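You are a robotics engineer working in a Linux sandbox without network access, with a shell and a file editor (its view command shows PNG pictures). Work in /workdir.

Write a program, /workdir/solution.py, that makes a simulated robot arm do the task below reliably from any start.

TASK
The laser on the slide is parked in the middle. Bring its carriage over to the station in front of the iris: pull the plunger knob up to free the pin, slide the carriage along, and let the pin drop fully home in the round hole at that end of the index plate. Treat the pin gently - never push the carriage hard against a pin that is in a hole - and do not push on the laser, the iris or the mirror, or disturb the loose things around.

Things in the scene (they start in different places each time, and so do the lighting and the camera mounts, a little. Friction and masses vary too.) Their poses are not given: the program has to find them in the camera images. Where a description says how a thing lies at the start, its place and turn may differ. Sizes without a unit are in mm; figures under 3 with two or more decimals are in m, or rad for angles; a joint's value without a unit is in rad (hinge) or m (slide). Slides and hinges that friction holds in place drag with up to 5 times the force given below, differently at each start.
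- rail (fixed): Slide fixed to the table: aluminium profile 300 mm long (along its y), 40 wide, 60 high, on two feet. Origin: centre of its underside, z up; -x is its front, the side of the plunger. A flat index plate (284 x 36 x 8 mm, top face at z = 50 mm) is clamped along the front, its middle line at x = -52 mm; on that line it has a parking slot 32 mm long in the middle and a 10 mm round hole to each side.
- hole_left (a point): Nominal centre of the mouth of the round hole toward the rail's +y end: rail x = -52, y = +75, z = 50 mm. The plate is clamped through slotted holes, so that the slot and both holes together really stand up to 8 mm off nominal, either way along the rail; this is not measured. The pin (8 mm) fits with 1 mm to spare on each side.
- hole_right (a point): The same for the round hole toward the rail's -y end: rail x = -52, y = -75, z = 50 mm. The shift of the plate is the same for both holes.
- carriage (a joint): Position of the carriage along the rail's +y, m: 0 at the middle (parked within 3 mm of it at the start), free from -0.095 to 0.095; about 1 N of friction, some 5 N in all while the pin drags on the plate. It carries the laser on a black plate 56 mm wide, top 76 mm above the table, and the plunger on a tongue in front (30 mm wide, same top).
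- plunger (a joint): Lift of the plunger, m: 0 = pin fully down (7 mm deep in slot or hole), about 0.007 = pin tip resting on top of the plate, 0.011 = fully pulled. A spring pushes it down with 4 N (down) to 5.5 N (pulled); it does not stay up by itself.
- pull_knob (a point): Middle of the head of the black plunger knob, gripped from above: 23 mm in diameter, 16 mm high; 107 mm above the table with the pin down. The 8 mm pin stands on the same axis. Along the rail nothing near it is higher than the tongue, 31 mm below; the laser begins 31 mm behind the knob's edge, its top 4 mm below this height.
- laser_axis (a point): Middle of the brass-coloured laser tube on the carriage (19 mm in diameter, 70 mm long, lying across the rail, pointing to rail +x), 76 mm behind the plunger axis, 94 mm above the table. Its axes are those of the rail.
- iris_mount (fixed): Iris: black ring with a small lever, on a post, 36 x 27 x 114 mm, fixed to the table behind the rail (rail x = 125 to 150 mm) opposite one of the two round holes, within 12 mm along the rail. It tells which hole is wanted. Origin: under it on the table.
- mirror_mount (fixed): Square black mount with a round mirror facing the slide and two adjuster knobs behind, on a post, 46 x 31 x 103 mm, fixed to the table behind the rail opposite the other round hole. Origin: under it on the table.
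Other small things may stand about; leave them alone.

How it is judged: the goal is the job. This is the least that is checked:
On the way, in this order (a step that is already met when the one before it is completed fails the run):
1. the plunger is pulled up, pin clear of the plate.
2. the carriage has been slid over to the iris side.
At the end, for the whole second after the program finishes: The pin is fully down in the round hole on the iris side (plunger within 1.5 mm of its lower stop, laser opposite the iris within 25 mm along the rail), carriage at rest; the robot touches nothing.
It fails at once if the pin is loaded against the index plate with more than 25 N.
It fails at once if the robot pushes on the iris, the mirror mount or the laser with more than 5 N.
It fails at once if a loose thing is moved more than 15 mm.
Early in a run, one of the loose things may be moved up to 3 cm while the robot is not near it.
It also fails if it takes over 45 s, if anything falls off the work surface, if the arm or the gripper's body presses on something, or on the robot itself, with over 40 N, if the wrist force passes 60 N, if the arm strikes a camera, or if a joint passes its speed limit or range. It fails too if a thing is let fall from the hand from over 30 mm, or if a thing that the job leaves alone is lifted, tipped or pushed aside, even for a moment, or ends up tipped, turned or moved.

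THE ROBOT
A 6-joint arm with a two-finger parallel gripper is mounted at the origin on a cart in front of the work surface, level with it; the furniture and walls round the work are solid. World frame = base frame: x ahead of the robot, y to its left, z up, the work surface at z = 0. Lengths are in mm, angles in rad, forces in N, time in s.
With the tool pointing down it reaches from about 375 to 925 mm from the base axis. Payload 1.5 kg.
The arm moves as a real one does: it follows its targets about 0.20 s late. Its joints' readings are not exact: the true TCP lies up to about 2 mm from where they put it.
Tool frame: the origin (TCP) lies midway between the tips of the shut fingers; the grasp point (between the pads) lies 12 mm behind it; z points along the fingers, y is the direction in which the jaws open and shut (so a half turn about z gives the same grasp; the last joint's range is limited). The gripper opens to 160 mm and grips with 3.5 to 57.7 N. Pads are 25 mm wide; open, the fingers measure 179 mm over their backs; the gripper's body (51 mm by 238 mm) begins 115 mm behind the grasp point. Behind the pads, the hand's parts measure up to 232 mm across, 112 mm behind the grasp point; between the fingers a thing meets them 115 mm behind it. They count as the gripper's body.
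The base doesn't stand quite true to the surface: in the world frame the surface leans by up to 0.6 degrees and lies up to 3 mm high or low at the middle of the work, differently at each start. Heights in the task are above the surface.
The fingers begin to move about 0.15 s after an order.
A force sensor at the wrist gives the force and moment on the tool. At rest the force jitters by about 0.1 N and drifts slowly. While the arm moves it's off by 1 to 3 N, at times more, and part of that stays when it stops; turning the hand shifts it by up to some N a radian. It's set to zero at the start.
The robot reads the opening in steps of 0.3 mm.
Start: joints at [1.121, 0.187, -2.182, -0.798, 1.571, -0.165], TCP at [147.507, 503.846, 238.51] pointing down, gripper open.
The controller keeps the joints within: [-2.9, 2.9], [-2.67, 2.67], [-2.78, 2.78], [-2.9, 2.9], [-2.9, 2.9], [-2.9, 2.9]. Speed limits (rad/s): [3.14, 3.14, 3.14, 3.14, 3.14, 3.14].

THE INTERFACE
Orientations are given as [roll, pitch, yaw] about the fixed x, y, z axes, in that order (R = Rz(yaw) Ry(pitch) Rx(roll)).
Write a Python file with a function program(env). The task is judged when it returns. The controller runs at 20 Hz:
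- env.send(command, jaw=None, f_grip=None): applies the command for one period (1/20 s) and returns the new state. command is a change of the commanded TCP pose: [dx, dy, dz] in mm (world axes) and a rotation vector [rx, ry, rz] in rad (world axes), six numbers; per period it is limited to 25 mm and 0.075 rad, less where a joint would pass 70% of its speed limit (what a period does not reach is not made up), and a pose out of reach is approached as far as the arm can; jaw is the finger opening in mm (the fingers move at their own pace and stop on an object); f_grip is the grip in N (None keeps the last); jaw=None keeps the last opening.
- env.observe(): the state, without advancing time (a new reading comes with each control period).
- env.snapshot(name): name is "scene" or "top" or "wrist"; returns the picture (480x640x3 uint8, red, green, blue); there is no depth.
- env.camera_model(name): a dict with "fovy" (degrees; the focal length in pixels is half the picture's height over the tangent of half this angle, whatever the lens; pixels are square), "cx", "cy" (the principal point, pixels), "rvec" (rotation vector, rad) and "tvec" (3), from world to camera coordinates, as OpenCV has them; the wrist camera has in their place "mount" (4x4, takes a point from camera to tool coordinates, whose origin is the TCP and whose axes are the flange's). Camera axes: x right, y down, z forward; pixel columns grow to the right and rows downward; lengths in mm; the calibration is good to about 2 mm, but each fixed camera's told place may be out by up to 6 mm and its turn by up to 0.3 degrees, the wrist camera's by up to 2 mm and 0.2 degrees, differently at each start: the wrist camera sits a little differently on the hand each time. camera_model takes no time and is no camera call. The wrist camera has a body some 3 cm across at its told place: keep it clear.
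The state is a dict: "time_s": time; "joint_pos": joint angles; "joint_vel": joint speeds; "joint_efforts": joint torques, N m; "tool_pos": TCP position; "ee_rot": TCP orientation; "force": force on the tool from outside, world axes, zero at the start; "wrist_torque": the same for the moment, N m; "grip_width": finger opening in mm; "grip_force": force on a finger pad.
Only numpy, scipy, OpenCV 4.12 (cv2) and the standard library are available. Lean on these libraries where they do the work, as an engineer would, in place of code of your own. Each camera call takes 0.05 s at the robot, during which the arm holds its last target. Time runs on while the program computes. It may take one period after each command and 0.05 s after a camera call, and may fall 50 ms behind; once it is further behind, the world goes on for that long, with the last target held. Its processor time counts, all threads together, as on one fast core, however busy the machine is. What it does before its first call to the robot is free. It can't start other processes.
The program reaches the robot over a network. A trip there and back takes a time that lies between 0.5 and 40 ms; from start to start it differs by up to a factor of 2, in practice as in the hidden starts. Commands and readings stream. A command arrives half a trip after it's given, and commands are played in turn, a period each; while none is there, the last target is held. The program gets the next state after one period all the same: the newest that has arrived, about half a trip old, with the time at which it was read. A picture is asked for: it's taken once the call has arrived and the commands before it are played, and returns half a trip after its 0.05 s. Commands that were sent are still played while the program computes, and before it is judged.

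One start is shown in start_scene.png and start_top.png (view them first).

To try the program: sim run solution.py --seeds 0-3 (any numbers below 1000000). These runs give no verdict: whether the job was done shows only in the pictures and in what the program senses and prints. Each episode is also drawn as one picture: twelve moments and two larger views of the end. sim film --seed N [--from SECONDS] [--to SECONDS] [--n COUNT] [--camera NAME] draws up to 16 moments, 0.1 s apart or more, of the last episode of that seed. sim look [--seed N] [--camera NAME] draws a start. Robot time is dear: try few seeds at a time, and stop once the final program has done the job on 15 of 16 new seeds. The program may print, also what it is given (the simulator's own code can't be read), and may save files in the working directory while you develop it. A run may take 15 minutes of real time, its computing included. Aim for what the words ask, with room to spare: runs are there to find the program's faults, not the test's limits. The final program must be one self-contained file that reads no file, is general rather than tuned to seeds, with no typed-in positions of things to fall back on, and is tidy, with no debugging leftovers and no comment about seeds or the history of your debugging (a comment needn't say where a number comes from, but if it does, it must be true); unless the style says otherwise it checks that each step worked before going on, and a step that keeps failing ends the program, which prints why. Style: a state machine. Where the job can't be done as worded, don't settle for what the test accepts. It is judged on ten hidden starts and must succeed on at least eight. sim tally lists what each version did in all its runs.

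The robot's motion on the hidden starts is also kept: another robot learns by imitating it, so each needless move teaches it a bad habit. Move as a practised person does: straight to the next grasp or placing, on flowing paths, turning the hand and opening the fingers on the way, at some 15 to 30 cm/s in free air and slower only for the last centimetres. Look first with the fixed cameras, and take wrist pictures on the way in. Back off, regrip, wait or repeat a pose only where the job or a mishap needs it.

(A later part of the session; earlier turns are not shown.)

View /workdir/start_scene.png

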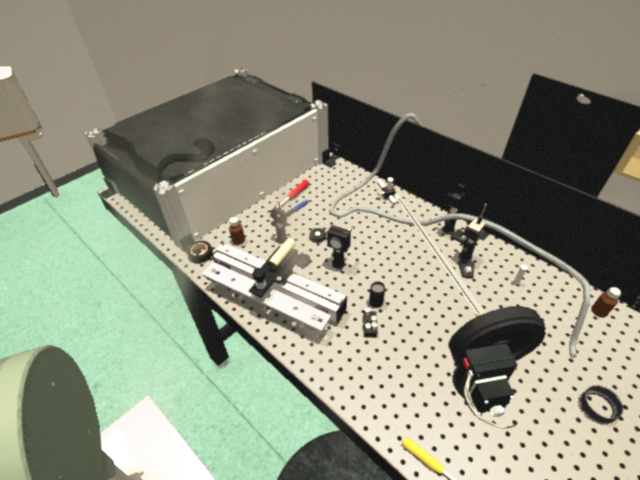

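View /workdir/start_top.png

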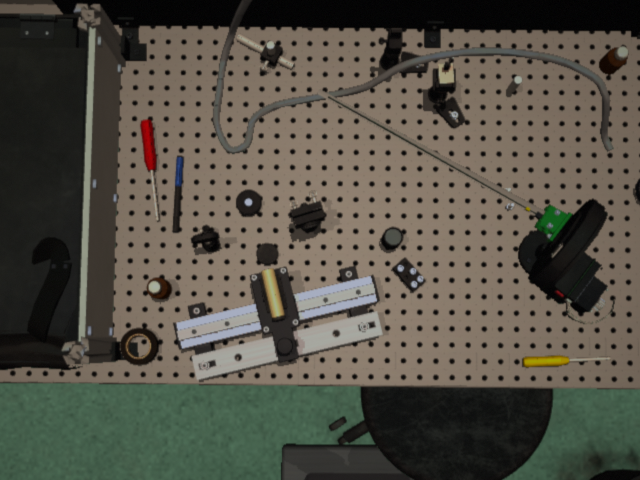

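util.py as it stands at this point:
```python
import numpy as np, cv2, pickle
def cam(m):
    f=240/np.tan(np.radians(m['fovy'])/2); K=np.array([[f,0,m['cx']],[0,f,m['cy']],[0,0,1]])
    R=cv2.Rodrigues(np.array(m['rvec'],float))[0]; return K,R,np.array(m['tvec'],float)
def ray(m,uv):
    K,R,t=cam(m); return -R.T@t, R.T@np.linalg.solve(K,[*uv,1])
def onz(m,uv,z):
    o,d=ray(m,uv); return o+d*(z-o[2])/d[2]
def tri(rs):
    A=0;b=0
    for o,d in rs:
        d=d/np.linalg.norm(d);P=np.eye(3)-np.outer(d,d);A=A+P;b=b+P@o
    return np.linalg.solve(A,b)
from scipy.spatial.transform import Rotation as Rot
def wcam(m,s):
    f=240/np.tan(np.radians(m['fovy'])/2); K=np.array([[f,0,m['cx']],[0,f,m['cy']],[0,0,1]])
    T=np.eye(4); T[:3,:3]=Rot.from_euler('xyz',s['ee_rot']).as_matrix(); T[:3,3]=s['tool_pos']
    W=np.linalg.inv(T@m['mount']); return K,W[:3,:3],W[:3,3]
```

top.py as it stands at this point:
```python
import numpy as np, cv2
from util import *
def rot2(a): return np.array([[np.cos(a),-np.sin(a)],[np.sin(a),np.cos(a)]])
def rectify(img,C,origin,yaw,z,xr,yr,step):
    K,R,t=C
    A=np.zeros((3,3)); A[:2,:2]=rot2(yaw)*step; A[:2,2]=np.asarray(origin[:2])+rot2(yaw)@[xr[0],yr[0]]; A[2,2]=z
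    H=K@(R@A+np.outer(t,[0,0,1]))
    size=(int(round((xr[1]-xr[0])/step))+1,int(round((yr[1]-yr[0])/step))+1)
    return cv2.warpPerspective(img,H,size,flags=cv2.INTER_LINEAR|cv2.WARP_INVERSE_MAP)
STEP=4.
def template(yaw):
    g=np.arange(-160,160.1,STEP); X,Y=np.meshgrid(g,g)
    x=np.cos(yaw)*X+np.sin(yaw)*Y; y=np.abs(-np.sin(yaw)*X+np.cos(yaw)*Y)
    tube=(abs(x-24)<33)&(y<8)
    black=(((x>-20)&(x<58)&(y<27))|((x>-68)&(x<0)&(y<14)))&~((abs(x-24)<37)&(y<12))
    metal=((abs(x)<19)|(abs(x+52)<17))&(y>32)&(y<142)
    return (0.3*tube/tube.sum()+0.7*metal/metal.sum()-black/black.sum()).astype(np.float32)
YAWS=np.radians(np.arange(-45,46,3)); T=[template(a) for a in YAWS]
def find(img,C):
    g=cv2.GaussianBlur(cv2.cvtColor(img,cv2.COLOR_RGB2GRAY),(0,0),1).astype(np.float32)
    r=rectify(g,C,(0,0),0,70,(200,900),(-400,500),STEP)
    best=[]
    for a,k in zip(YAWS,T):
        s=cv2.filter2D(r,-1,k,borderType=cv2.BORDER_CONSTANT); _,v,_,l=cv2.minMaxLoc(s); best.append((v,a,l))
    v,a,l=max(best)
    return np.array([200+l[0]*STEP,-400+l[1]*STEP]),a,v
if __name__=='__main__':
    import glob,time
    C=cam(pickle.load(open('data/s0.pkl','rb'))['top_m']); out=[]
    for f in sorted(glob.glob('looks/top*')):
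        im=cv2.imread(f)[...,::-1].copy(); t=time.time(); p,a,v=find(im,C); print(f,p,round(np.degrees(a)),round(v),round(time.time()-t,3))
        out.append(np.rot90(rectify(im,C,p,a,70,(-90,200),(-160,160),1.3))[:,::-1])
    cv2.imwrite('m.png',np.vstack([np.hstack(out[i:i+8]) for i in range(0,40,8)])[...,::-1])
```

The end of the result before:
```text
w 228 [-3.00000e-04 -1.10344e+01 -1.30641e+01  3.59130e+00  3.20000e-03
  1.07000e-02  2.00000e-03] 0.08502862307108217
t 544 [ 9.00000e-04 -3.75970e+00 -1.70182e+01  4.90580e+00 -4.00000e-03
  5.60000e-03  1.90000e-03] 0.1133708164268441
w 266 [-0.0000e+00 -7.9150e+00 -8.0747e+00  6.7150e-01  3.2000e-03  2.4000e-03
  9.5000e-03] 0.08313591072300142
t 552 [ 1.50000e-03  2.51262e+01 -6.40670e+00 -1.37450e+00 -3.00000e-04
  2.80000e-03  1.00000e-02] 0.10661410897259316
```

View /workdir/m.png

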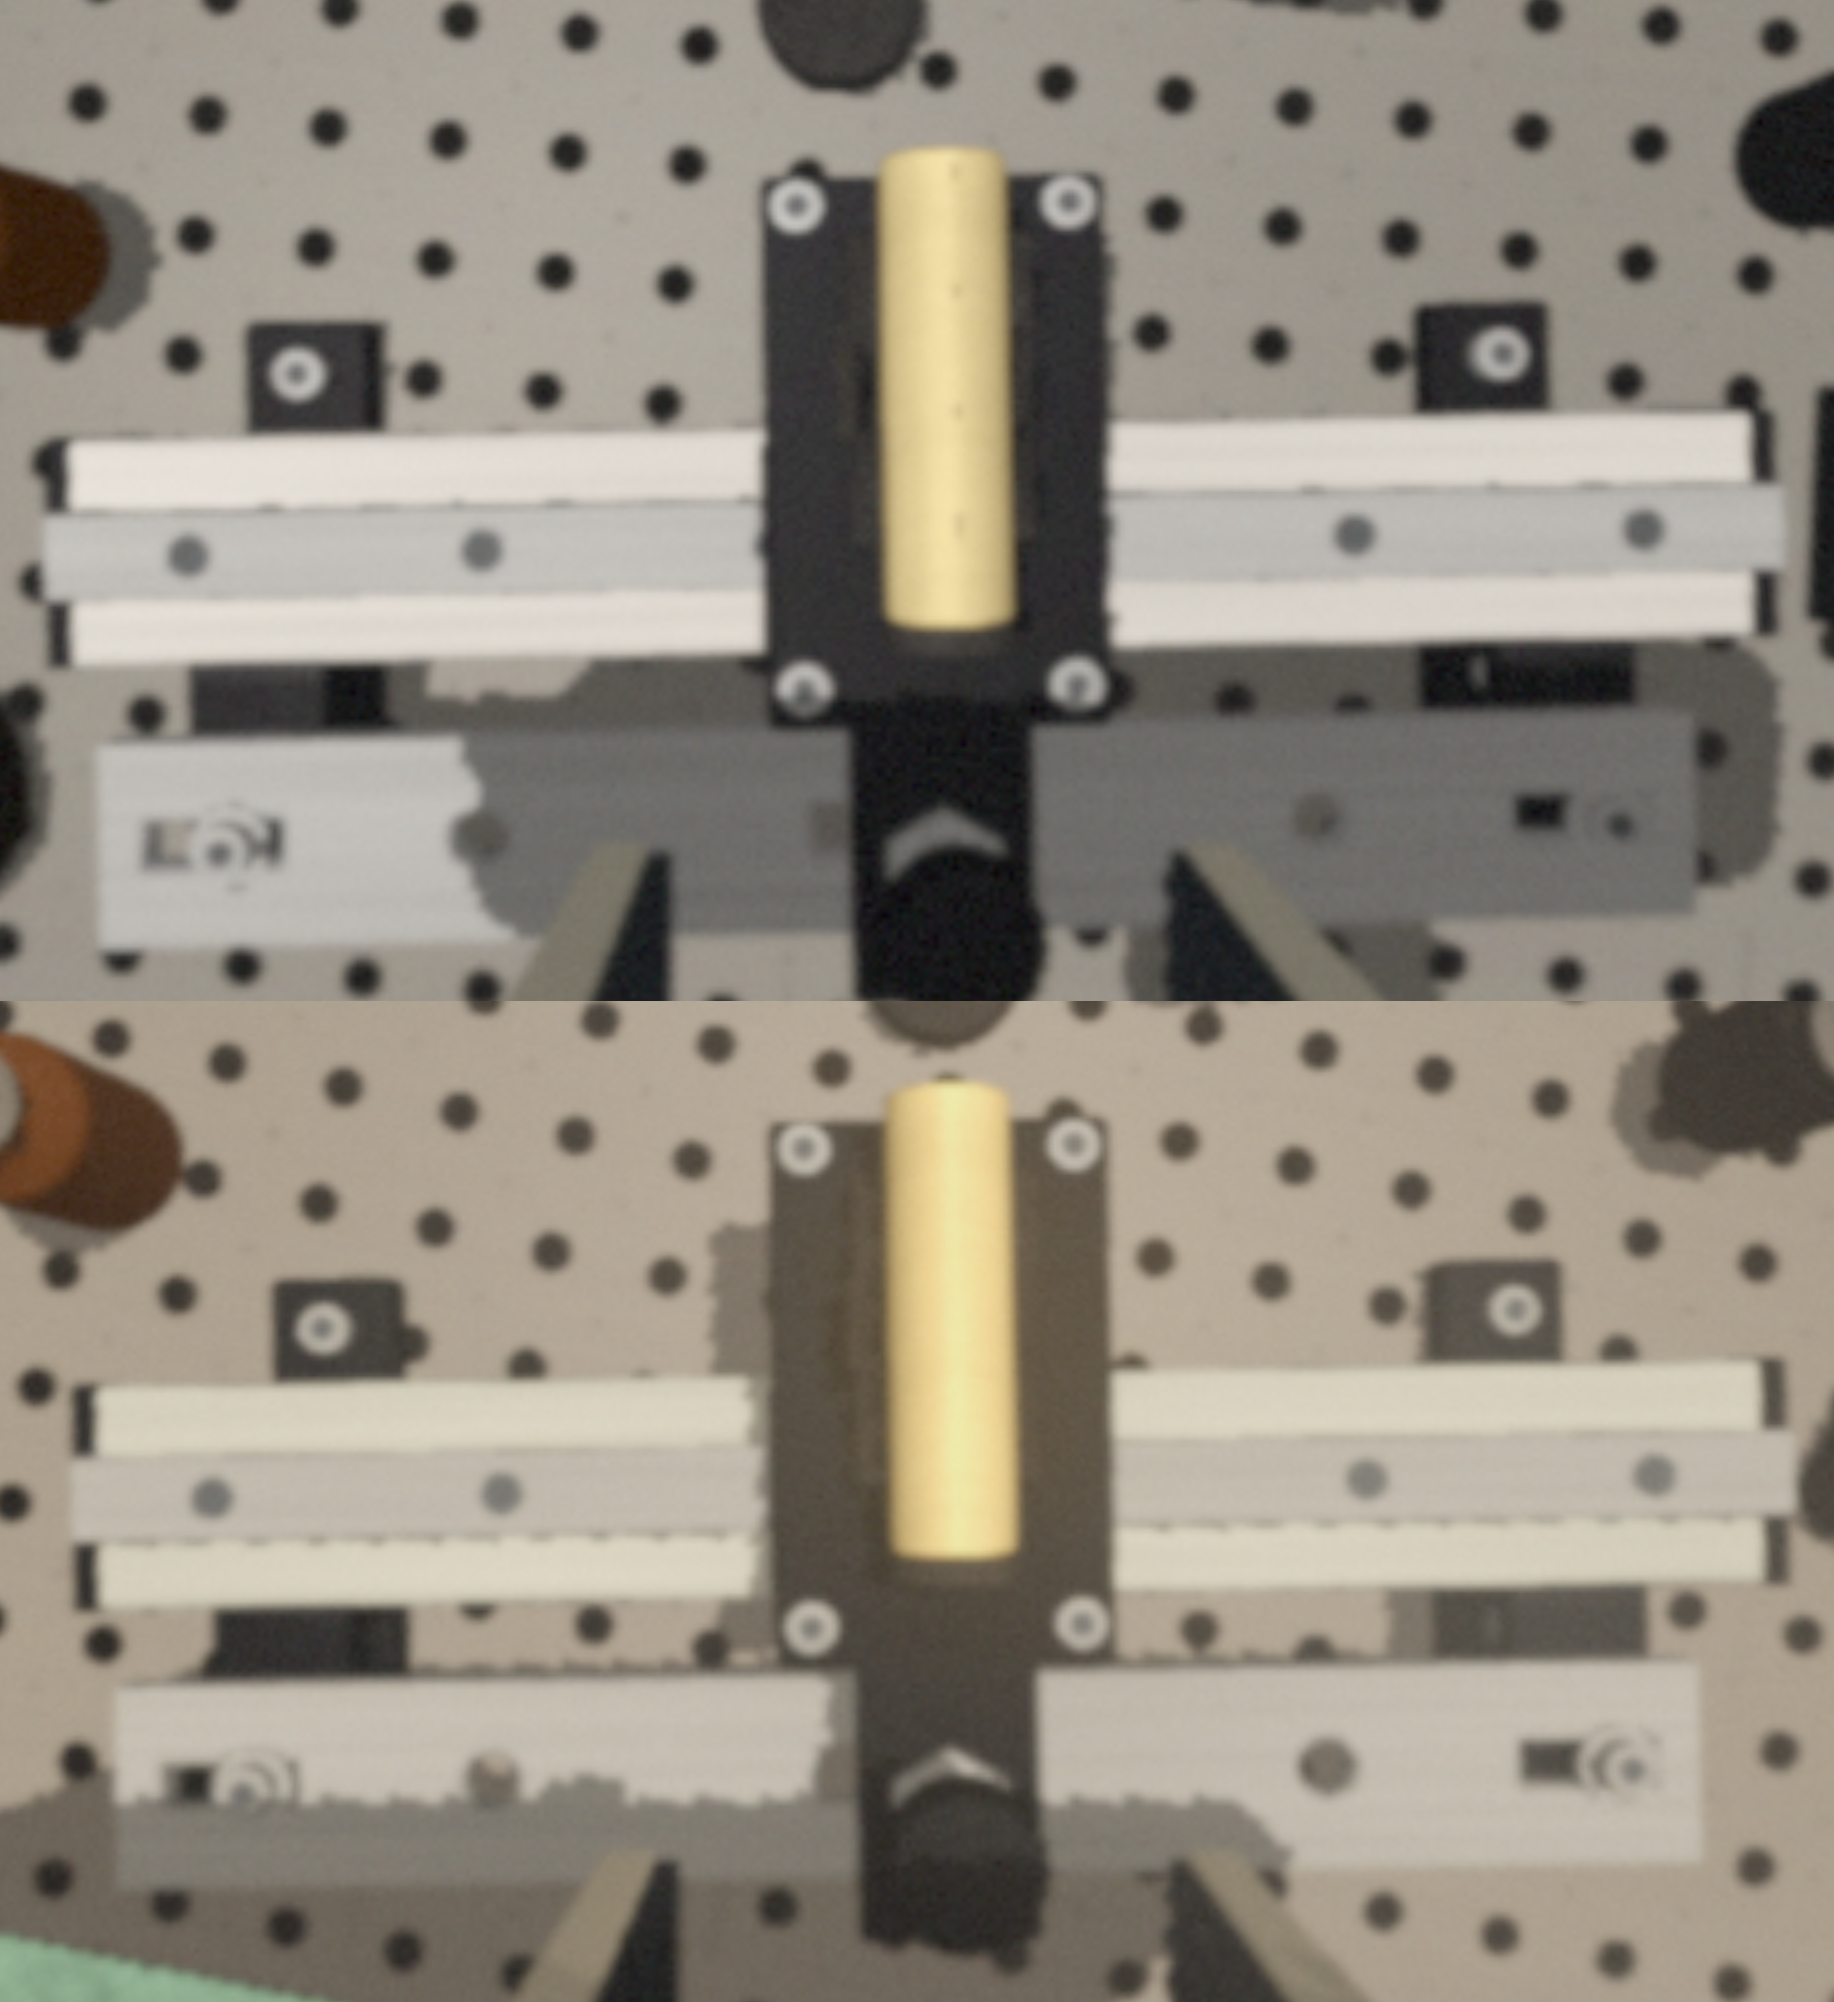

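```bash
cd /workdir; cat > b.py <<'E'
from top import *
from scipy.optimize import least_squares
np.set_printoptions(precision=2,suppress=True,linewidth=200)
def proj(C,P):
    K,R,t=C; q=(np.atleast_2d(P)@R.T+t)@K.T; return q[:,:2]/q[:,2:]
def gridcam(im,C,q0=None):
    g=cv2.cvtColor(im,cv2.COLOR_RGB2GRAY); bh=cv2.morphologyEx(g,cv2.MORPH_BLACKHAT,np.ones((15,15),np.uint8))
    n,l,st,c=cv2.connectedComponentsWithStats((bh>40).astype(np.uint8))
    c=c[(st[:,4]>8)&(st[:,4]<90)&(abs(st[:,2]-st[:,3])<4)&(st[:,4]>0.6*st[:,2]*st[:,3])]
    K,R,t=C; O=-R.T@t
    def mk(q):
        R2=R@Rot.from_rotvec(q[3:]).as_matrix(); return K,R2,-R2@(O+q[:3])
    def W(q,c):
        K,R2,t2=mk(q); D=np.c_[(c-K[:2,2])/K[0,0],np.ones(len(c))]@R2; o=O+q[:3]
        return (o-D*(o[2]/D[:,2:]))[:,:2]
    q=np.zeros(6); w=W(q,c); rr=np.linalg.norm(c-[320,130],axis=1)
    w0=w[np.argsort(rr)[:12]]; ph=np.angle(np.exp(2j*np.pi*w0/25).sum(0))*25/2/np.pi
    if q0 is None: q0=ph
    for lim in (120,180,250,400):
        cc=c[rr<lim]; res=lambda q:((W(q,cc)-q0+12.5)%25-12.5).ravel()
        q=least_squares(res,q,loss='cauchy',f_scale=0.3,x_scale=[1,1,1,.01,.01,.01]).x
    return mk(q),q0
def spot(g,C,P,kind):
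    st=.25; r=rectify(g,C,P,0,P[2],(-13,13),(-13,13),st); a=np.arange(-6,6.01,st); rad=np.hypot(*np.meshgrid(a,a))
    T=cv2.GaussianBlur((((rad<4.3)&(rad>1.8))*1. if kind else (rad>3.3)*1.).astype(np.float32),(0,0),3)
    m=cv2.matchTemplate(r,T,cv2.TM_CCOEFF_NORMED); _,v,_,(i,j)=cv2.minMaxLoc(m)
    if min(i,j)<1 or max(i,j)>len(m)-2: return None
    f=lambda a,b,c:0.5*(a-c)/(a-2*b+c)
    d=np.array([i+f(*m[j,i-1:i+2]),j+f(*m[j-1:j+2,i])])*st-7
    return proj(C,P+np.r_[d,0])[0],v
L=[(0,y,64,0) for y in(-120,-72,72,120)]+[(30,y,12,1) for y in(-120,120)]+[(x,y,78,1) for x in(-24,54) for y in(-22,22)]
for f in ('p_476_164','p_480_84'):
    d=pickle.load(open(f'data/{f}.pkl','rb')); p,a=d['rail']; q0=None; V=[]
    for i in (3,1,4,5,0,2):
        im,_,s=d['pics'][i]; C0=wcam(d['wm'],s); C,q0=gridcam(im,C0,q0); V.append((cv2.cvtColor(im,cv2.COLOR_RGB2GRAY).astype(np.float32),C)); print(i,-C[1].T@C[2]+C0[1].T@C0[2])
    out=[]
    for x,y,z,k in L:
        P=np.r_[p+rot2(a)@[x-1,y-2],z]; rs=[];vs=[]
        for g,C in V:
            r=spot(g,C,P,k)
            if r and r[1]>0.7: rs.append((-C[1].T@C[2],C[1].T@np.linalg.solve(C[0],[*r[0],1]))); vs.append(r[1])
        if len(rs)<2: out.append([np.nan]*3); continue
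        X=tri(rs); out.append(X); print(np.array(vs),np.array([np.linalg.norm(np.cross(X-o,u))/np.linalg.norm(u) for o,u in rs]))
    out=np.array(out); c=out[:4].mean(0); e=out[3]-out[0]; yaw=np.arctan2(-e[0],e[1])
    print(np.c_[(out[:,:2]-c[:2])@rot2(yaw),out[:,2]])
E
python3 b.py
```

```text
3 [-0.42  3.74 -3.78]
1 [-0.35  4.11 -3.63]
4 [-0.39  3.73 -3.87]
5 [-0.46  3.75 -4.25]
0 [-7.37 13.66 -3.52]
2 [-0.4   3.94  1.42]
[1.   0.99 0.99 1.   0.99 0.99] [0.03 0.03 0.05 0.05 0.08 0.05]
[1.   0.99 1.   0.99 0.99 0.99] [0.05 0.04 0.02 0.03 0.02 0.05]
[0.99 0.99 0.99 1.   0.99] [0.04 0.02 0.05 0.08 0.02]
[0.82 0.83 0.82 0.81 0.82 0.84] [0.02 0.06 0.06 0.03 0.1  0.03]
[0.88 0.86 0.88 0.89 0.88 0.87] [0.04 0.03 0.02 0.06 0.02 0.04]
[0.91 0.9  0.9  0.9  0.75 0.88] [0.06 0.13 0.11 0.27 0.37 0.12]
[0.86 0.92 0.87 0.87 0.95 0.85] [0.1  0.08 0.1  0.1  0.21 0.2 ]
[0.77 0.77 0.74 0.77] [0.05 0.08 0.05 0.03]
[0.84 0.83 0.85 0.84 0.76 0.84] [0.02 0.01 0.01 0.07 0.11 0.04]
[[  nan   nan 60.08]
 [  nan   nan 60.03]
 [  nan   nan 60.  ]
 [  nan   nan   nan]
 [  nan   nan 15.73]
 [  nan   nan 14.74]
 [  nan   nan 76.11]
 [  nan   nan 75.92]
 [  nan   nan 75.61]
 [  nan   nan 76.28]]
3 [-2.8   1.37 -0.8 ]
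1 [-3.26  1.32 -0.66]
4 [-2.87  1.37 -0.87]
5 [-2.69  1.53 -0.96]
0 [ -9.93 -12.31  -0.2 ]
2 [-3.34  1.39  4.33]
[0.99 0.99 0.99 0.99 0.99] [0.06 0.05 0.03 0.05 0.03]
[0.99 0.99 0.99 0.99 0.99] [0.03 0.04 0.04 0.02 0.03]
[0.99 0.99 0.99 0.99 0.99] [0.03 0.07 0.04 0.08 0.08]
[0.99 0.99 0.99 0.99 0.99] [0.06 0.05 0.04 0.06 0.05]
[0.87 0.87 0.87 0.9  0.88] [0.07 0.07 0.06 0.01 0.03]
[0.86 0.85 0.87 0.81 0.85] [0.01 0.03 0.03 0.02 0.02]
[0.95 0.94 0.95 0.97 0.94] [0.04 0.02 0.03 0.01 0.08]
[0.82 0.79 0.82 0.82] [0.02 0.03 0.01 0.04]
[0.7  0.73 0.77] [0.05 0.04 0.01]
[[  -0.03 -125.11   59.69]
 [   0.05  -75.01   59.79]
 [   0.01   75.04   59.86]
 [  -0.03  125.08   59.79]
 [    nan     nan     nan]
 [  32.08  119.91   15.21]
 [ -21.96  -22.46   76.63]
 [ -21.96   21.36   76.69]
 [  56.01  -22.6    75.82]
 [  55.87   21.2    76.36]]
```

```bash
cd /workdir; cat > solution.py <<'E'
"""Move the laser carriage to the station in front of the iris and seat its index pin.

State machine: survey -> approach -> grip -> pull -> slide -> align -> seat -> release.
Lengths are in mm, angles in rad, forces in N, times in s.
"""
from dataclasses import dataclass, replace

import cv2
import numpy as np
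from scipy.optimize import least_squares
from scipy.spatial.transform import Rotation

cv2.setNumThreads(1)

# ---- The slide, in the rail's own frame ----
PIN_X, PLATE_Z, PLATE_HALF_LENGTH = -52.0, 50.0, 142.0
HOLE_Y, HOLE_RADIUS = 75.0, 5.0
CLAMP_SLOT_Y = 110.0        # inner ends of the plate's clamping slots
KNOB_Z, KNOB_DIAMETER = 107.0, 23.0
PIN_CLEAR = 7.0             # plunger lift at which the pin's tip is level with the plate
RAIL_DOTS = np.array([[0.0, y, 60.0] for y in (-125, -75, 75, 125)])
CARRIAGE_SCREWS = np.array([[x, y, 76.3] for x in (-22, 56) for y in (-22, 22)])

# ---- The robot ----
DT = 0.05
START_POS = np.array([147.507, 503.846, 238.51])    # the controller's first target
START_YAW = 1.286
PICTURE_AGE = 0.05          # a picture is this much older than the reading that follows it
UP = np.array([0.0, 0.0, 1.0])

# ---- How the job is done ----
CRUISE, ACCEL = 270.0, 600.0
TRAVEL_HEIGHT = 115.0       # above the grasp
TIP_BELOW_KNOB = 8.0        # finger tips below the middle of the knob's head
JAW_OPEN, GRIP_FORCE = 52.0, 15.0
SLOT_SAFE = 8.0             # the pin touches the parking slot's ends 12 mm from its middle
LIFT = 9.7
SIDE_FORCE_LIMIT = 14.0
ALIGN_TOLERANCE = 0.35
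HOLE_TRIALS = (0.0, 1.5, -1.5, 3.0, -3.0)
MAX_TRIES = 3
TIME_LIMIT = 40.0


class Failure(Exception):
    """The job cannot go on; the message says why."""


# ======================================= Vision =======================================

@dataclass(frozen=True)
class Rail:
    """Pose of the rail in the world, and the carriage's position along it."""
    origin: np.ndarray
    axes: np.ndarray
    carriage: float = 0.0

    @property
    def along(self):
        return self.axes[:, 1]

    @property
    def up(self):
        return self.axes[:, 2]

    @property
    def yaw(self):
        return np.arctan2(self.axes[1, 0], self.axes[0, 0])

    def to_world(self, points):
        return np.asarray(points) @ self.axes.T + self.origin

    def landmarks(self):
        return np.vstack([RAIL_DOTS, CARRIAGE_SCREWS + [0.0, self.carriage, 0.0]])


class View:
    """A picture together with the projection from world points to its pixels."""

    def __init__(self, image, model, world_to_camera):
        focal = image.shape[0] / 2 / np.tan(np.radians(model["fovy"]) / 2)
        intrinsics = np.array([[focal, 0, model["cx"]], [0, focal, model["cy"]], [0, 0, 1]])
        self.projection = intrinsics @ world_to_camera[:3]
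        self.colour = image.astype(np.float32)
        self.grey = cv2.cvtColor(self.colour, cv2.COLOR_RGB2GRAY)

    def project(self, points):
        q = points @ self.projection[:, :3].T + self.projection[:, 3]
        return q[:, :2] / q[:, 2:]

    def plan(self, frame, centre, half_size, step, colour=False):
        """Resample a level rectangle of `frame`; columns run along its x, rows along its y."""
        corner = frame.to_world(np.subtract(centre, [*half_size, 0.0]))
        to_world = np.vstack([np.column_stack([frame.axes[:, :2] * step, corner]), [0, 0, 1]])
        size = tuple(int(round(2 * h / step)) + 1 for h in half_size)
        return cv2.warpPerspective(self.colour if colour else self.grey,
                                   self.projection @ to_world, size,
                                   flags=cv2.INTER_LINEAR | cv2.WARP_INVERSE_MAP)


def transform(rotation, translation):
    matrix = np.eye(4)
    matrix[:3, :3], matrix[:3, 3] = rotation.as_matrix(), np.ravel(translation)
    return matrix


def turn(yaw):
    return Rotation.from_rotvec(yaw * UP).as_matrix()


def outline_kernel(yaw, step):
    """Contrast filter for the slide seen from above: bright tube and metal, black carriage."""
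    gx, gy = np.meshgrid(*[np.arange(-160, 160 + step, step)] * 2)
    x = np.cos(yaw) * gx + np.sin(yaw) * gy
    y = abs(np.cos(yaw) * gy - np.sin(yaw) * gx)
    tube = (abs(x - 24) < 33) & (y < 8)
    carriage = ((x > -20) & (x < 58) & (y < 27)) | ((x > -68) & (x < 0) & (y < 14))
    black = carriage & ~((abs(x - 24) < 37) & (y < 12))
    metal = ((abs(x) < 19) | (abs(x - PIN_X) < 17)) & (y > 32) & (y < PLATE_HALF_LENGTH)
    kernel = 0.3 * tube / tube.sum() + 0.7 * metal / metal.sum() - black / black.sum()
    return kernel.astype(np.float32)


def spot_template(inner, outer, step):
    """A bright ring on a dark ground, blurred as the cameras blur it."""
    radius = np.hypot(*np.meshgrid(*[np.arange(-6, 6 + step, step)] * 2))
    ring = ((radius > inner) & (radius < outer)).astype(np.float32)
    return cv2.GaussianBlur(ring, (0, 0), 0.8 / step)


OUTLINE_STEP, SPOT_STEP = 4.0, 0.5
OUTLINES = {yaw: outline_kernel(yaw, OUTLINE_STEP) for yaw in np.radians(np.arange(-45, 46, 3))}
SPOTS = ([spot_template(3.3, np.inf, SPOT_STEP)] * len(RAIL_DOTS)
         + [spot_template(1.6, 4.3, SPOT_STEP)] * len(CARRIAGE_SCREWS))


def find_outline(view):
    """Rough pose of the slide, searched for over the table within the arm's reach."""
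    centre, half = np.array([560.0, 0.0, 70.0]), np.array([360.0, 480.0])
    plan = view.plan(Rail(np.zeros(3), np.eye(3)), centre, half, OUTLINE_STEP / 2)
    plan = cv2.pyrDown(plan)
    fits = []
    for yaw, kernel in OUTLINES.items():
        _, score, _, cell = cv2.minMaxLoc(cv2.filter2D(plan, -1, kernel))
        fits.append((score, yaw, cell))
    _, yaw, cell = max(fits)
    return Rail(np.append(centre[:2] - half + OUTLINE_STEP * np.array(cell), 0.0), turn(yaw))


def peak_offset(before, at, after):
    """Place of a sampled peak relative to its highest sample, in samples."""
    return float(np.clip(0.5 * (before - after) / min(before - 2 * at + after, -1e-9), -1, 1))


def find_landmarks(view, guess, reach, yaw_reach):
    """Pixels of the rail's dots and the carriage's screws, as {landmark index: pixel}."""
    marks = guess.landmarks()
    n, slack = int(reach / SPOT_STEP), int(3.5 / SPOT_STEP)
    mid = n + slack + int(np.ceil(130 * yaw_reach / SPOT_STEP)) + 2
    half = mid * SPOT_STEP + 6
    maps = [cv2.matchTemplate(view.plan(guess, mark, (half, half), SPOT_STEP), spot,
                              cv2.TM_CCOEFF_NORMED) for mark, spot in zip(marks, SPOTS)]

    # The pattern as a whole first, then each landmark near where the pattern puts it.
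    wide = [cv2.dilate(np.maximum(m, 0) ** 2, np.ones((7, 7))) for m in maps]
    best_score, best_cells = -1.0, None
    for yaw in np.linspace(-yaw_reach, yaw_reach, 2 * int(yaw_reach / 0.012) + 1):
        cells = mid + np.rint(yaw * np.cross(UP, marks)[:, :2] / SPOT_STEP).astype(int)
        total = sum(w[j - n:j + n + 1, i - n:i + n + 1] for w, (i, j) in zip(wide, cells))
        _, score, _, cell = cv2.minMaxLoc(cv2.blur(total, (5, 5)))
        if score > best_score:
            best_score, best_cells = score, cells + cell - n

    found = {}
    for k, (m, (i, j)) in enumerate(zip(maps, best_cells)):
        _, score, _, cell = cv2.minMaxLoc(m[j - slack:j + slack + 1, i - slack:i + slack + 1])
        if score > 0.6 and 0 < min(cell) and max(cell) < 2 * slack:
            i, j = i - slack + cell[0], j - slack + cell[1]
            shift = [i - mid + peak_offset(*m[j, i - 1:i + 2]),
                     j - mid + peak_offset(*m[j - 1:j + 2, i]), 0.0]
            found[k] = view.project(guess.to_world([marks[k] + SPOT_STEP * np.array(shift)]))[0]
    return found


def fit_rail(view, guess, reach, yaw_reach=0.0):
    """Refine the rail's pose and the carriage's position; None if the picture doesn't bear it out."""
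    found = find_landmarks(view, guess, reach, yaw_reach)
    seen, pixels = np.array(list(found), int), np.array(list(found.values()))

    def enough(indices):
        dots = np.sum(indices < len(RAIL_DOTS))
        return dots >= 2 and len(indices) - dots >= 2 and len(indices) >= 5

    def rail_of(q):
        return Rail(q[:3], cv2.Rodrigues(q[3:6] / 100)[0] @ turn(guess.yaw), q[6])

    def residuals(q):
        rail = rail_of(q)
        errors = view.project(rail.to_world(rail.landmarks()[seen])) - pixels
        return np.concatenate([errors.ravel() / 0.2, [q[2] / 5], q[3:5] / 0.6])    # on a near-level table

    if not enough(seen):
        return None
    fit = least_squares(residuals, np.r_[guess.origin, 0, 0, 0, guess.carriage], method="lm")
    fit = least_squares(residuals, fit.x, loss="soft_l1", ftol=1e-3, max_nfev=12)
    misses = 0.2 * np.linalg.norm(fit.fun[:-3].reshape(-1, 2), axis=1)
    return rail_of(fit.x) if enough(seen[misses < 0.8]) else None


SHIFT_STEP = 0.25
SHIFTS = np.arange(-10, 10 + SHIFT_STEP, SHIFT_STEP)


def shift_evidence(view, rail):
    """For each of SHIFTS, how well the index plate's edges fit with the plate shifted so far.

    Shadows hide or mimic single edges, so both ends, both holes and both clamping slots
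    have one vote each.
    """
    half = (16.0, 158.0)
    plan = view.plan(rail, (PIN_X, 0.0, PLATE_Z), half, SHIFT_STEP, colour=True)
    plan = cv2.GaussianBlur(cv2.log(plan + 10), (0, 0), 0.5 / SHIFT_STEP)
    slope_x, slope_y = (cv2.Sobel(plan, -1, *order, scale=1 / (8 * SHIFT_STEP))
                        for order in ((1, 0), (0, 1)))

    def edge(x, y, normal):
        rows = np.rint((y + SHIFTS[:, None] + half[1]) / SHIFT_STEP).astype(int)
        cols = np.rint((x + half[0]) / SHIFT_STEP).astype(int)
        gx, gy = slope_x[rows, cols], slope_y[rows, cols]
        nx, ny = np.cos(normal)[:, None], np.sin(normal)[:, None]
        across = np.linalg.norm(gx * nx + gy * ny, axis=2)
        lengthwise = np.linalg.norm(gx * ny - gy * nx, axis=2)
        strength = np.sqrt(np.maximum(across - lengthwise, 0)).mean(axis=1) ** 2
        return strength / (strength.max() + 0.03)

    def straight(y, half_width):
        x = np.arange(-half_width, half_width + 0.1, 0.5)
        return edge(x, np.full_like(x, y), np.full_like(x, np.pi / 2))

    def rim(y):
        angle = np.linspace(0, 2 * np.pi, 48, endpoint=False)
        return edge(HOLE_RADIUS * np.cos(angle), y + HOLE_RADIUS * np.sin(angle), angle)

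    return sum(straight(side * PLATE_HALF_LENGTH, 15) + straight(side * CLAMP_SLOT_Y, 3)
               + rim(side * HOLE_Y) for side in (-1, 1))


def best_shift(evidence):
    k = 1 + int(np.argmax(evidence[1:-1]))
    return SHIFTS[k] + SHIFT_STEP * peak_offset(*evidence[k - 1:k + 2])


def mount_areas(view, rail):
    """Area of black seen from above behind each hole, as {side: mm^2}."""
    plans = {side: view.plan(rail, (137.0, side * HOLE_Y, 90.0), (38.0, 40.0), 1.0)
             for side in (-1, 1)}
    disc = cv2.getStructuringElement(cv2.MORPH_ELLIPSE, (9, 9))
    areas = {}
    for side, plan in plans.items():
        plan = cv2.morphologyEx(plan, cv2.MORPH_CLOSE, disc)    # fills the table's holes
        black, table = np.percentile(plan, (3, 75))
        _, _, stats, _ = cv2.connectedComponentsWithStats(
            (plan < black + 0.25 * (table - black)).astype(np.uint8))
        areas[side] = stats[1:, cv2.CC_STAT_AREA].max(initial=0)
    return areas
E
for s in $(seq 140 199); do p=$(sim look --seed $s --camera top | awk '{print $2}'); mv $p looks/top_$s.png; done
cat > c.py <<'E'
from solution import *
import pickle,glob,time
np.set_printoptions(precision=2,suppress=True,linewidth=200)
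def tv(im,m): return View(im,m,transform(Rotation.from_rotvec(m['rvec']),m['tvec']))
def wv(im,m,s): return View(im,m,np.linalg.inv(transform(Rotation.from_euler('xyz',s['ee_rot']),s['tool_pos'])@m['mount']))
if __name__=='__main__':
  for f in ('p_476_164','p_480_84'):
    d=pickle.load(open(f'data/{f}.pkl','rb')); v=tv(d['top'],d['tm']); r=fit_rail(v,find_outline(v),8,0.07)
    print('top',r.origin,r.yaw,r.up*1000,r.carriage,best_shift(shift_evidence(v,r)))
    for im,_,s in d['pics']:
        t=time.process_time(); v=wv(im,d['wm'],s); q=fit_rail(v,r,20); t1=time.process_time(); e=shift_evidence(v,q)
        print('  w',q.origin,q.yaw,q.up*1000,round(q.carriage,2),round(best_shift(e),2),e.max(),t1-t,time.process_time()-t1)
  m=d['tm']
  for f in sorted(glob.glob('looks/top*')):
    v=tv(cv2.imread(f)[...,::-1].copy(),m); g=find_outline(v); r=fit_rail(v,g,8,0.07)
    if r is None: print(f,'FAIL',find_landmarks(v,g,8,.07).keys()); continue
    e=shift_evidence(v,r); s=best_shift(e); a=mount_areas(v,r)
    print(f,len(find_landmarks(v,g,8,.07)),r.origin,'%.2f c %.2f s %.2f  %.1f %.1f'%(r.yaw,r.carriage,s,e.max(),e[abs(SHIFTS-s)>2].max()),a[1],a[-1],'%.2f'%(max(a.values())/min(a.values())))
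E
python3 c.py
```

```text
top [474.89 163.81   4.8 ] 0.11421004046212765 [  -0.35   -0.69 1000.  ] -2.1964656575228867 3.1972175443237023
  w [474.51 154.45   2.05] 0.09506008063811451 [ -1.35  -5.69 999.98] -2.27 3.55 4.897717449450177 0.00909017000000012 0.005676166999999843
  w [469.23 164.23   3.03] 0.12192548835067278 [  1.27  -3.63 999.99] -2.32 3.48 4.778010531359578 0.006097457000000084 0.005470976999999877
  w [469.   164.18  -1.95] 0.12199775515666529 [  3.42  -3.56 999.99] -2.35 3.49 4.849548819321894 0.006004267000000008 0.004988505999999893
  w [469.15 164.04   3.23] 0.12209451926712263 [  4.87  -5.73 999.97] -2.25 3.56 4.843273853979387 0.0063975270000000695 0.004703475999999984
  w [469.22 164.03   3.33] 0.12225627139524875 [  4.64  -4.95 999.98] -2.28 3.6 4.682541298617361 0.006186357000000031 0.004737495999999952
  w [469.49 163.71   2.66] 0.12242425587619793 [  2.35  -3.54 999.99] -2.49 3.49 4.38171018561783 0.005933536999999989 0.004904704999999954
top [481.27  86.77  -2.73] 0.22177836335747383 [   0.88    0.25 1000.  ] -0.7016699432404949 4.479610249217751
  w [488.12  70.27  -0.87] 0.20101732335707645 [   1.27   -1.06 1000.  ] -0.9 4.56 4.440360011864253 0.00632455799999998 0.004683425000000074
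  w [483.4   82.23   0.35] 0.22557997438003818 [   1.68   -0.66 1000.  ] -0.71 4.6 4.239704623377886 0.005942816999999989 0.004640755999999913
  w [483.33  82.25  -4.54] 0.22564034399672145 [   2.09   -0.95 1000.  ] -0.7 4.56 4.2755132575729835 0.005752705999999996 0.004591095999999961
  w [483.46  82.21   0.63] 0.22541759799084202 [  2.59  -2.06 999.99] -0.75 4.48 4.506622366268194 0.005893576999999928 0.004630275000000017
  w [483.52  82.15   0.61] 0.2257087850251803 [   2.37   -1.25 1000.  ] -0.76 4.57 4.187687670048203 0.005758307000000018 0.004765904999999959
  w [483.78  82.06   0.3 ] 0.225636425313894 [   0.01   -2.15 1000.  ] -0.91 4.53 4.546584222812079 0.005648396 0.005460946999999994
looks/top_100.png 8 [471.01 136.61 -17.42] 0.26 c 0.99 s -7.04  4.7 1.7 1732 849 2.04
looks/top_101.png 6 [504.64  96.28 -37.49] 0.07 c -2.85 s 6.78  4.6 1.8 1643 905 1.82
looks/top_102.png 8 [496.15  87.87 -21.52] -0.06 c -0.32 s -0.74  5.1 1.4 939 1662 1.77
looks/top_103.png 7 [494.48  63.85 -25.99] 0.24 c 2.81 s -6.30  4.7 2.2 865 1715 1.98
looks/top_104.png 8 [509.45 118.84   0.36] -0.18 c -0.33 s 3.28  5.0 2.3 1718 897 1.92
looks/top_105.png 8 [483.95 122.35 -21.36] 0.24 c 1.79 s 6.26  4.8 1.7 1693 829 2.04
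looks/top_106.png 8 [479.41 163.57  -4.08] 0.22 c -3.30 s 4.24  4.6 1.6 888 1344 1.51
looks/top_107.png 8 [457.19  83.76 -17.15] 0.19 c -0.59 s -7.17  4.6 1.6 1529 740 2.07
looks/top_108.png 8 [520.44  64.27  -6.46] -0.08 c 0.97 s -6.83  4.3 2.1 928 1705 1.84
looks/top_109.png 8 [441.58 160.     3.46] 0.15 c 0.51 s -0.53  5.3 1.9 1707 822 2.08
looks/top_110.png 8 [453.38 145.95 -14.26] 0.19 c 0.50 s 4.25  4.9 2.4 1564 892 1.75
looks/top_111.png 8 [453.13  27.74   4.57] 0.15 c 0.76 s -7.17  3.7 1.9 1307 714 1.83
looks/top_112.png 8 [452.63 154.81 -19.25] 0.03 c 0.77 s -1.62  4.9 1.5 1609 817 1.97
looks/top_113.png 7 [478.49  95.1  -35.57] 0.07 c 0.19 s 8.17  3.6 1.7 756 1591 2.10
looks/top_114.png 8 [495.07 113.49 -15.69] 0.14 c -2.25 s 2.23  5.3 1.9 870 1712 1.97
looks/top_115.png 8 [449.33 106.24 -12.77] 0.22 c -0.43 s -5.57  4.0 2.0 1541 788 1.96
looks/top_116.png 8 [474.44 119.2   -2.17] 0.27 c 2.23 s 1.66  5.3 1.4 837 1645 1.97
looks/top_117.png 8 [477.64  22.36 -25.98] -0.08 c 1.91 s -3.31  5.0 1.9 1360 741 1.84
looks/top_118.png 7 [467.7   42.96 -28.46] -0.24 c 1.62 s -2.60  5.3 2.1 1509 866 1.74
looks/top_119.png 8 [493.39 101.08 -21.94] -0.15 c -2.03 s -7.72  4.4 2.3 1747 844 2.07
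looks/top_120.png 8 [508.8   70.47 -22.24] 0.00 c -0.86 s 7.49  4.5 2.4 1675 942 1.78
looks/top_121.png 7 [485.78 107.3  -36.94] -0.12 c 0.69 s 4.23  4.5 1.7 903 1515 1.68
looks/top_122.png 8 [488.93  83.96  -4.81] -0.12 c -2.12 s 0.07  5.2 1.6 911 1773 1.95
looks/top_123.png 8 [502.19  64.65 -16.69] -0.18 c -1.11 s 4.62  4.6 1.9 824 1573 1.91
looks/top_124.png 7 [452.34 101.08 -17.33] 0.20 c 3.25 s -0.94  5.0 1.6 831 1682 2.02
looks/top_125.png 8 [530.43  70.45 -18.87] -0.18 c -1.56 s 4.24  4.6 2.4 1676 898 1.87
looks/top_126.png 8 [494.78  75.76  -5.83] 0.34 c 1.24 s -6.22  4.3 2.2 1554 886 1.75
looks/top_127.png 8 [492.88 152.73 -13.37] 0.06 c 1.32 s -1.85  5.1 1.7 1580 808 1.96
looks/top_128.png 8 [479.96  64.41  -6.91] 0.13 c -2.91 s 3.06  5.3 2.2 1018 1770 1.74
looks/top_129.png 8 [472.93  88.9   -3.7 ] 0.24 c -2.17 s 4.46  4.8 2.4 830 1575 1.90
looks/top_130.png 8 [488.47  58.01 -21.58] -0.00 c -2.14 s -0.61  5.5 1.8 1586 830 1.91
looks/top_131.png 7 [515.21 106.59 -32.68] -0.20 c -1.45 s 7.74  4.0 1.6 1710 877 1.95
looks/top_132.png 8 [481.86  66.59 -24.87] 0.02 c 1.27 s 3.12  5.1 1.5 1397 817 1.71
looks/top_133.png 8 [452.7  147.14 -22.98] 0.10 c 2.85 s -4.05  4.7 2.1 786 1524 1.94
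looks/top_134.png 8 [441.37  54.34   0.08] 0.20 c -1.63 s 4.08  4.8 1.9 681 1510 2.22
looks/top_135.png 6 [481.38  46.5  -34.04] 0.23 c 2.03 s 3.98  5.0 2.2 1523 897 1.70
looks/top_136.png 7 [521.6   90.93 -34.68] -0.07 c -0.92 s 0.00  5.2 1.6 853 1600 1.88
looks/top_137.png 8 [486.03  37.19  -5.72] 0.08 c -0.03 s 3.39  5.1 1.9 1592 857 1.86
looks/top_138.png 8 [447.16 120.22 -16.71] -0.08 c 2.29 s -0.23  5.2 1.6 743 1589 2.14
looks/top_139.png 7 [449.4   25.41 -16.68] -0.25 c 3.11 s -7.23  4.6 1.9 844 1546 1.83
looks/top_140.png 8 [489.72 109.55  -4.33] 0.16 c 2.73 s -4.96  4.2 1.7 820 1532 1.87
looks/top_141.png 8 [449.92 194.69  -4.69] 0.11 c -2.52 s 3.06  5.4 2.2 894 1370 1.53
looks/top_142.png 8 [469.4   62.93  -5.66] -0.07 c 2.94 s 1.53  5.3 1.4 815 1666 2.04
looks/top_143.png 7 [471.86  93.55 -33.64] 0.13 c 1.65 s 5.94  4.8 1.8 804 1610 2.00
looks/top_144.png 8 [456.63  75.81 -21.17] 0.15 c 2.55 s 0.23  5.3 1.5 800 1616 2.02
looks/top_145.png 8 [505.24  83.16 -25.13] -0.17 c 2.60 s 2.64  5.1 2.2 1594 878 1.82
looks/top_146.png 7 [508.06  34.41 -35.71] -0.04 c 1.05 s -5.87  3.4 2.6 836 1558 1.86
looks/top_147.png 8 [456.39  55.93 -12.77] 0.03 c -1.29 s -0.76  5.2 1.9 838 1726 2.06
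looks/top_148.png 8 [494.04 130.15 -26.77] 0.05 c 0.20 s -1.73  5.2 1.5 836 1617 1.93
looks/top_149.png 8 [474.   110.86 -20.45] 0.15 c 2.23 s -4.31  4.9 2.2 856 1672 1.95
looks/top_150.png 8 [482.04  37.8  -16.6 ] 0.27 c 1.37 s -4.72  4.9 2.2 812 1655 2.04
looks/top_151.png 8 [521.41  36.17  -9.18] -0.22 c 3.21 s -5.12  3.6 2.2 1379 600 2.30
looks/top_152.png 8 [503.5   83.37  -8.21] 0.03 c -0.54 s 4.37  4.8 1.7 1600 869 1.84
looks/top_153.png 8 [459.42 165.47 -11.37] 0.23 c 2.34 s 7.29  5.1 1.5 1633 809 2.02
looks/top_154.png 8 [454.28  74.84 -18.38] 0.10 c -1.08 s 7.21  3.5 2.1 1297 838 1.55
looks/top_155.png 8 [456.04  51.33  -2.88] 0.09 c 0.17 s 3.27  5.3 2.1 816 1621 1.99
looks/top_156.png 7 [518.52  75.23 -27.23] -0.23 c 2.13 s 3.66  4.8 2.2 1354 816 1.66
looks/top_157.png 8 [459.13  61.36 -18.02] 0.03 c 0.19 s -3.64  5.2 2.0 1439 812 1.77
looks/top_158.png 8 [472.84  48.87 -22.17] 0.23 c 0.03 s 1.01  5.2 1.5 1645 904 1.82
looks/top_159.png 7 [473.44  23.59 -26.37] 0.27 c 3.16 s -7.21  4.7 2.0 823 1736 2.11
looks/top_160.png 8 [434.17  23.76 -17.22] 0.13 c -0.84 s -2.50  5.2 1.7 792 1682 2.12
looks/top_161.png 8 [489.24 122.87 -13.31] 0.31 c 1.48 s 2.71  5.3 2.3 1675 852 1.97
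looks/top_162.png 8 [453.24  34.58 -33.14] 0.20 c 0.25 s 1.44  5.1 1.4 1312 709 1.85
looks/top_163.png 8 [422.45 138.79  -5.3 ] 0.24 c 2.23 s -0.07  5.2 1.9 1547 778 1.99
looks/top_164.png 8 [449.41 189.51  -6.91] -0.05 c 1.26 s -5.25  4.4 2.0 819 1333 1.63
looks/top_165.png 8 [477.92  88.51 -23.45] 0.29 c -0.05 s -5.89  4.7 1.6 897 1554 1.73
looks/top_166.png 8 [489.13  81.99 -17.7 ] -0.02 c -1.53 s -3.61  5.1 2.0 1461 794 1.84
looks/top_167.png 7 [451.75  35.17 -26.54] -0.03 c 1.93 s 6.64  4.2 2.0 805 1641 2.04
looks/top_168.png 8 [463.31  58.07  -0.13] 0.19 c -0.23 s -2.61  5.1 1.5 1414 731 1.93
looks/top_169.png 8 [469.37  45.74   4.6 ] 0.14 c 0.55 s -4.46  4.7 2.1 807 1675 2.08
looks/top_170.png 8 [506.83 117.45  -2.57] 0.30 c 0.39 s 7.95  4.7 1.9 879 1504 1.71
looks/top_171.png 8 [472.15  59.91  -2.97] 0.11 c 1.11 s -1.00  5.0 1.4 831 1664 2.00
looks/top_172.png 8 [475.84 200.24 -11.61] -0.09 c -0.61 s -2.00  5.2 1.9 1590 780 2.04
looks/top_173.png 7 [470.84 110.87 -30.7 ] 0.20 c -1.23 s 6.91  4.4 1.6 886 1700 1.92
looks/top_174.png 8 [456.83  61.67 -13.95] 0.12 c -1.76 s -2.52  5.2 1.7 1635 1008 1.62
looks/top_175.png 8 [460.79  86.3   -9.2 ] -0.21 c -1.11 s -3.12  5.0 1.9 1588 829 1.92
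looks/top_176.png 7 [466.72 127.13 -30.07] 0.26 c 1.17 s -2.42  5.3 1.8 723 1596 2.21
looks/top_177.png 6 [493.04 105.16 -32.13] -0.13 c -1.77 s -0.12  5.0 1.5 821 1522 1.85
looks/top_178.png 8 [471.48  28.46  -8.79] 0.20 c -0.57 s 1.20  5.3 1.4 816 1814 2.22
looks/top_179.png 7 [478.34  83.75 -31.77] 0.03 c 2.02 s -6.11  4.8 2.2 1395 845 1.65
looks/top_180.png 8 [492.13  61.47 -22.39] -0.17 c -2.23 s 0.23  5.1 1.6 1634 885 1.85
looks/top_181.png 8 [449.47 169.86  -2.82] 0.06 c 2.04 s -2.66  5.2 2.1 803 1500 1.87
looks/top_182.png 7 [464.02  93.87 -34.02] -0.08 c -2.48 s -3.27  4.9 2.1 841 1636 1.95
looks/top_183.png 8 [509.3   88.12 -10.1 ] -0.14 c 3.10 s -2.23  5.2 1.5 898 1514 1.69
looks/top_184.png 8 [460.16 161.86  -2.93] 0.13 c 0.76 s -5.05  4.6 1.8 608 1288 2.12
looks/top_185.png 7 [470.12 155.51 -25.92] 0.08 c 2.78 s 5.25  4.5 2.1 847 1593 1.88
looks/top_186.png 7 [490.1  147.55 -32.55] 0.18 c -2.69 s 7.06  5.0 1.9 897 1633 1.82
looks/top_187.png 8 [489.54 107.08  -7.5 ] 0.23 c -1.61 s 5.04  4.0 1.4 1405 760 1.85
looks/top_188.png 8 [499.86 119.84 -13.48] 0.11 c -2.12 s -1.17  5.3 1.4 875 1685 1.93
looks/top_189.png 8 [502.79  36.62 -20.6 ] 0.23 c 2.74 s -7.65  4.9 1.9 1632 897 1.82
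looks/top_190.png 8 [449.72 165.57 -24.21] 0.10 c 1.40 s 6.60  4.7 1.9 1649 797 2.07
looks/top_191.png 7 [470.24 134.93 -32.16] 0.21 c -1.28 s 1.87  5.2 1.5 1560 745 2.09
looks/top_192.png 8 [472.58  54.98  -5.28] -0.19 c 2.40 s 2.02  5.0 1.5 811 1472 1.82
looks/top_193.png 8 [514.52  99.73  -5.97] -0.22 c -0.77 s 0.60  5.3 1.3 1685 810 2.08
looks/top_194.png 7 [449.   153.4  -19.91] 0.18 c 3.10 s -3.42  4.9 2.4 852 1602 1.88
looks/top_195.png 8 [508.    73.22  -5.67] -0.08 c 0.41 s -4.54  4.7 1.7 1604 924 1.74
looks/top_196.png 8 [478.22  35.36 -12.89] 0.29 c -2.07 s -7.86  4.6 1.4 794 1663 2.09
looks/top_197.png 7 [468.31  29.05 -22.78] 0.03 c 2.39 s 2.63  5.3 1.9 1489 924 1.61
looks/top_198.png 6 [516.07 150.28 -34.18] 0.07 c 2.88 s 6.48  5.3 1.6 878 1739 1.98
looks/top_199.png 8 [506.06 165.51   3.21] 0.31 c -2.12 s 4.74  4.6 2.1 886 1395 1.57
```

```bash
cd /workdir; cat > e.py <<'E'
from c import *
import util
d=pickle.load(open('data/s1.pkl','rb')); m=d['top_m']
a=cv2.resize(d['top'][300:410,50:160],None,fx=8,fy=8,interpolation=cv2.INTER_CUBIC)
b=cv2.resize(d['scene'][130:240,130:240],None,fx=8,fy=8,interpolation=cv2.INTER_CUBIC)
cv2.imwrite('m.png',np.hstack([a,b])[...,::-1])
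print(util.tri([util.ray(m,(94,371)),util.ray(d['scene_m'],(168,163))]))
T=cv2.cvtColor(d['top'],cv2.COLOR_RGB2GRAY)[340:395,65:125]; res=[]
for f in sorted(glob.glob('looks/top*')):
    im=cv2.imread(f)[...,::-1].copy(); v=tv(im,m); r=fit_rail(v,find_outline(v),8,0.07); a=mount_areas(v,r); s=best_shift(shift_evidence(v,r))
    _,sc,_,l=cv2.minMaxLoc(cv2.matchTemplate(cv2.cvtColor(im,cv2.COLOR_RGB2GRAY)[280:,:200],T,cv2.TM_CCOEFF_NORMED))
    post=util.onz(m,(l[0]+29,l[1]+280+31),228+r.origin[2]); h=r.to_world([-52,75+s+119,0])
    res.append((round(post[1]-h[1]),round(post[0]-h[0]),f,'left' if a[1]<a[-1] else 'right',round(sc,2)))
for x in sorted(res)[:14]: print(x)
E
python3 e.py
```

View /workdir/m.png

```text
[405.88 422.03 183.68]
(33, -42, 'looks/top_172.png', 'right', 0.96)
(36, -35, 'looks/top_164.png', 'left', 0.96)
(45, -6, 'looks/top_141.png', 'left', 0.93)
(46, -29, 'looks/top_112.png', 'right', 0.95)
(54, -23, 'looks/top_185.png', 'left', 0.89)
(55, -3, 'looks/top_181.png', 'left', 0.97)
(59, -2, 'looks/top_194.png', 'left', 0.91)
(60, -38, 'looks/top_127.png', 'right', 0.93)
(65, -52, 'looks/top_198.png', 'left', 0.97)
(65, 10, 'looks/top_109.png', 'right', 0.95)
(71, 8, 'looks/top_190.png', 'right', 0.97)
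(74, -106, 'looks/top_104.png', 'right', 0.89)
(75, -14, 'looks/top_133.png', 'left', 0.94)
(76, 20, 'looks/top_153.png', 'right', 0.94)
```

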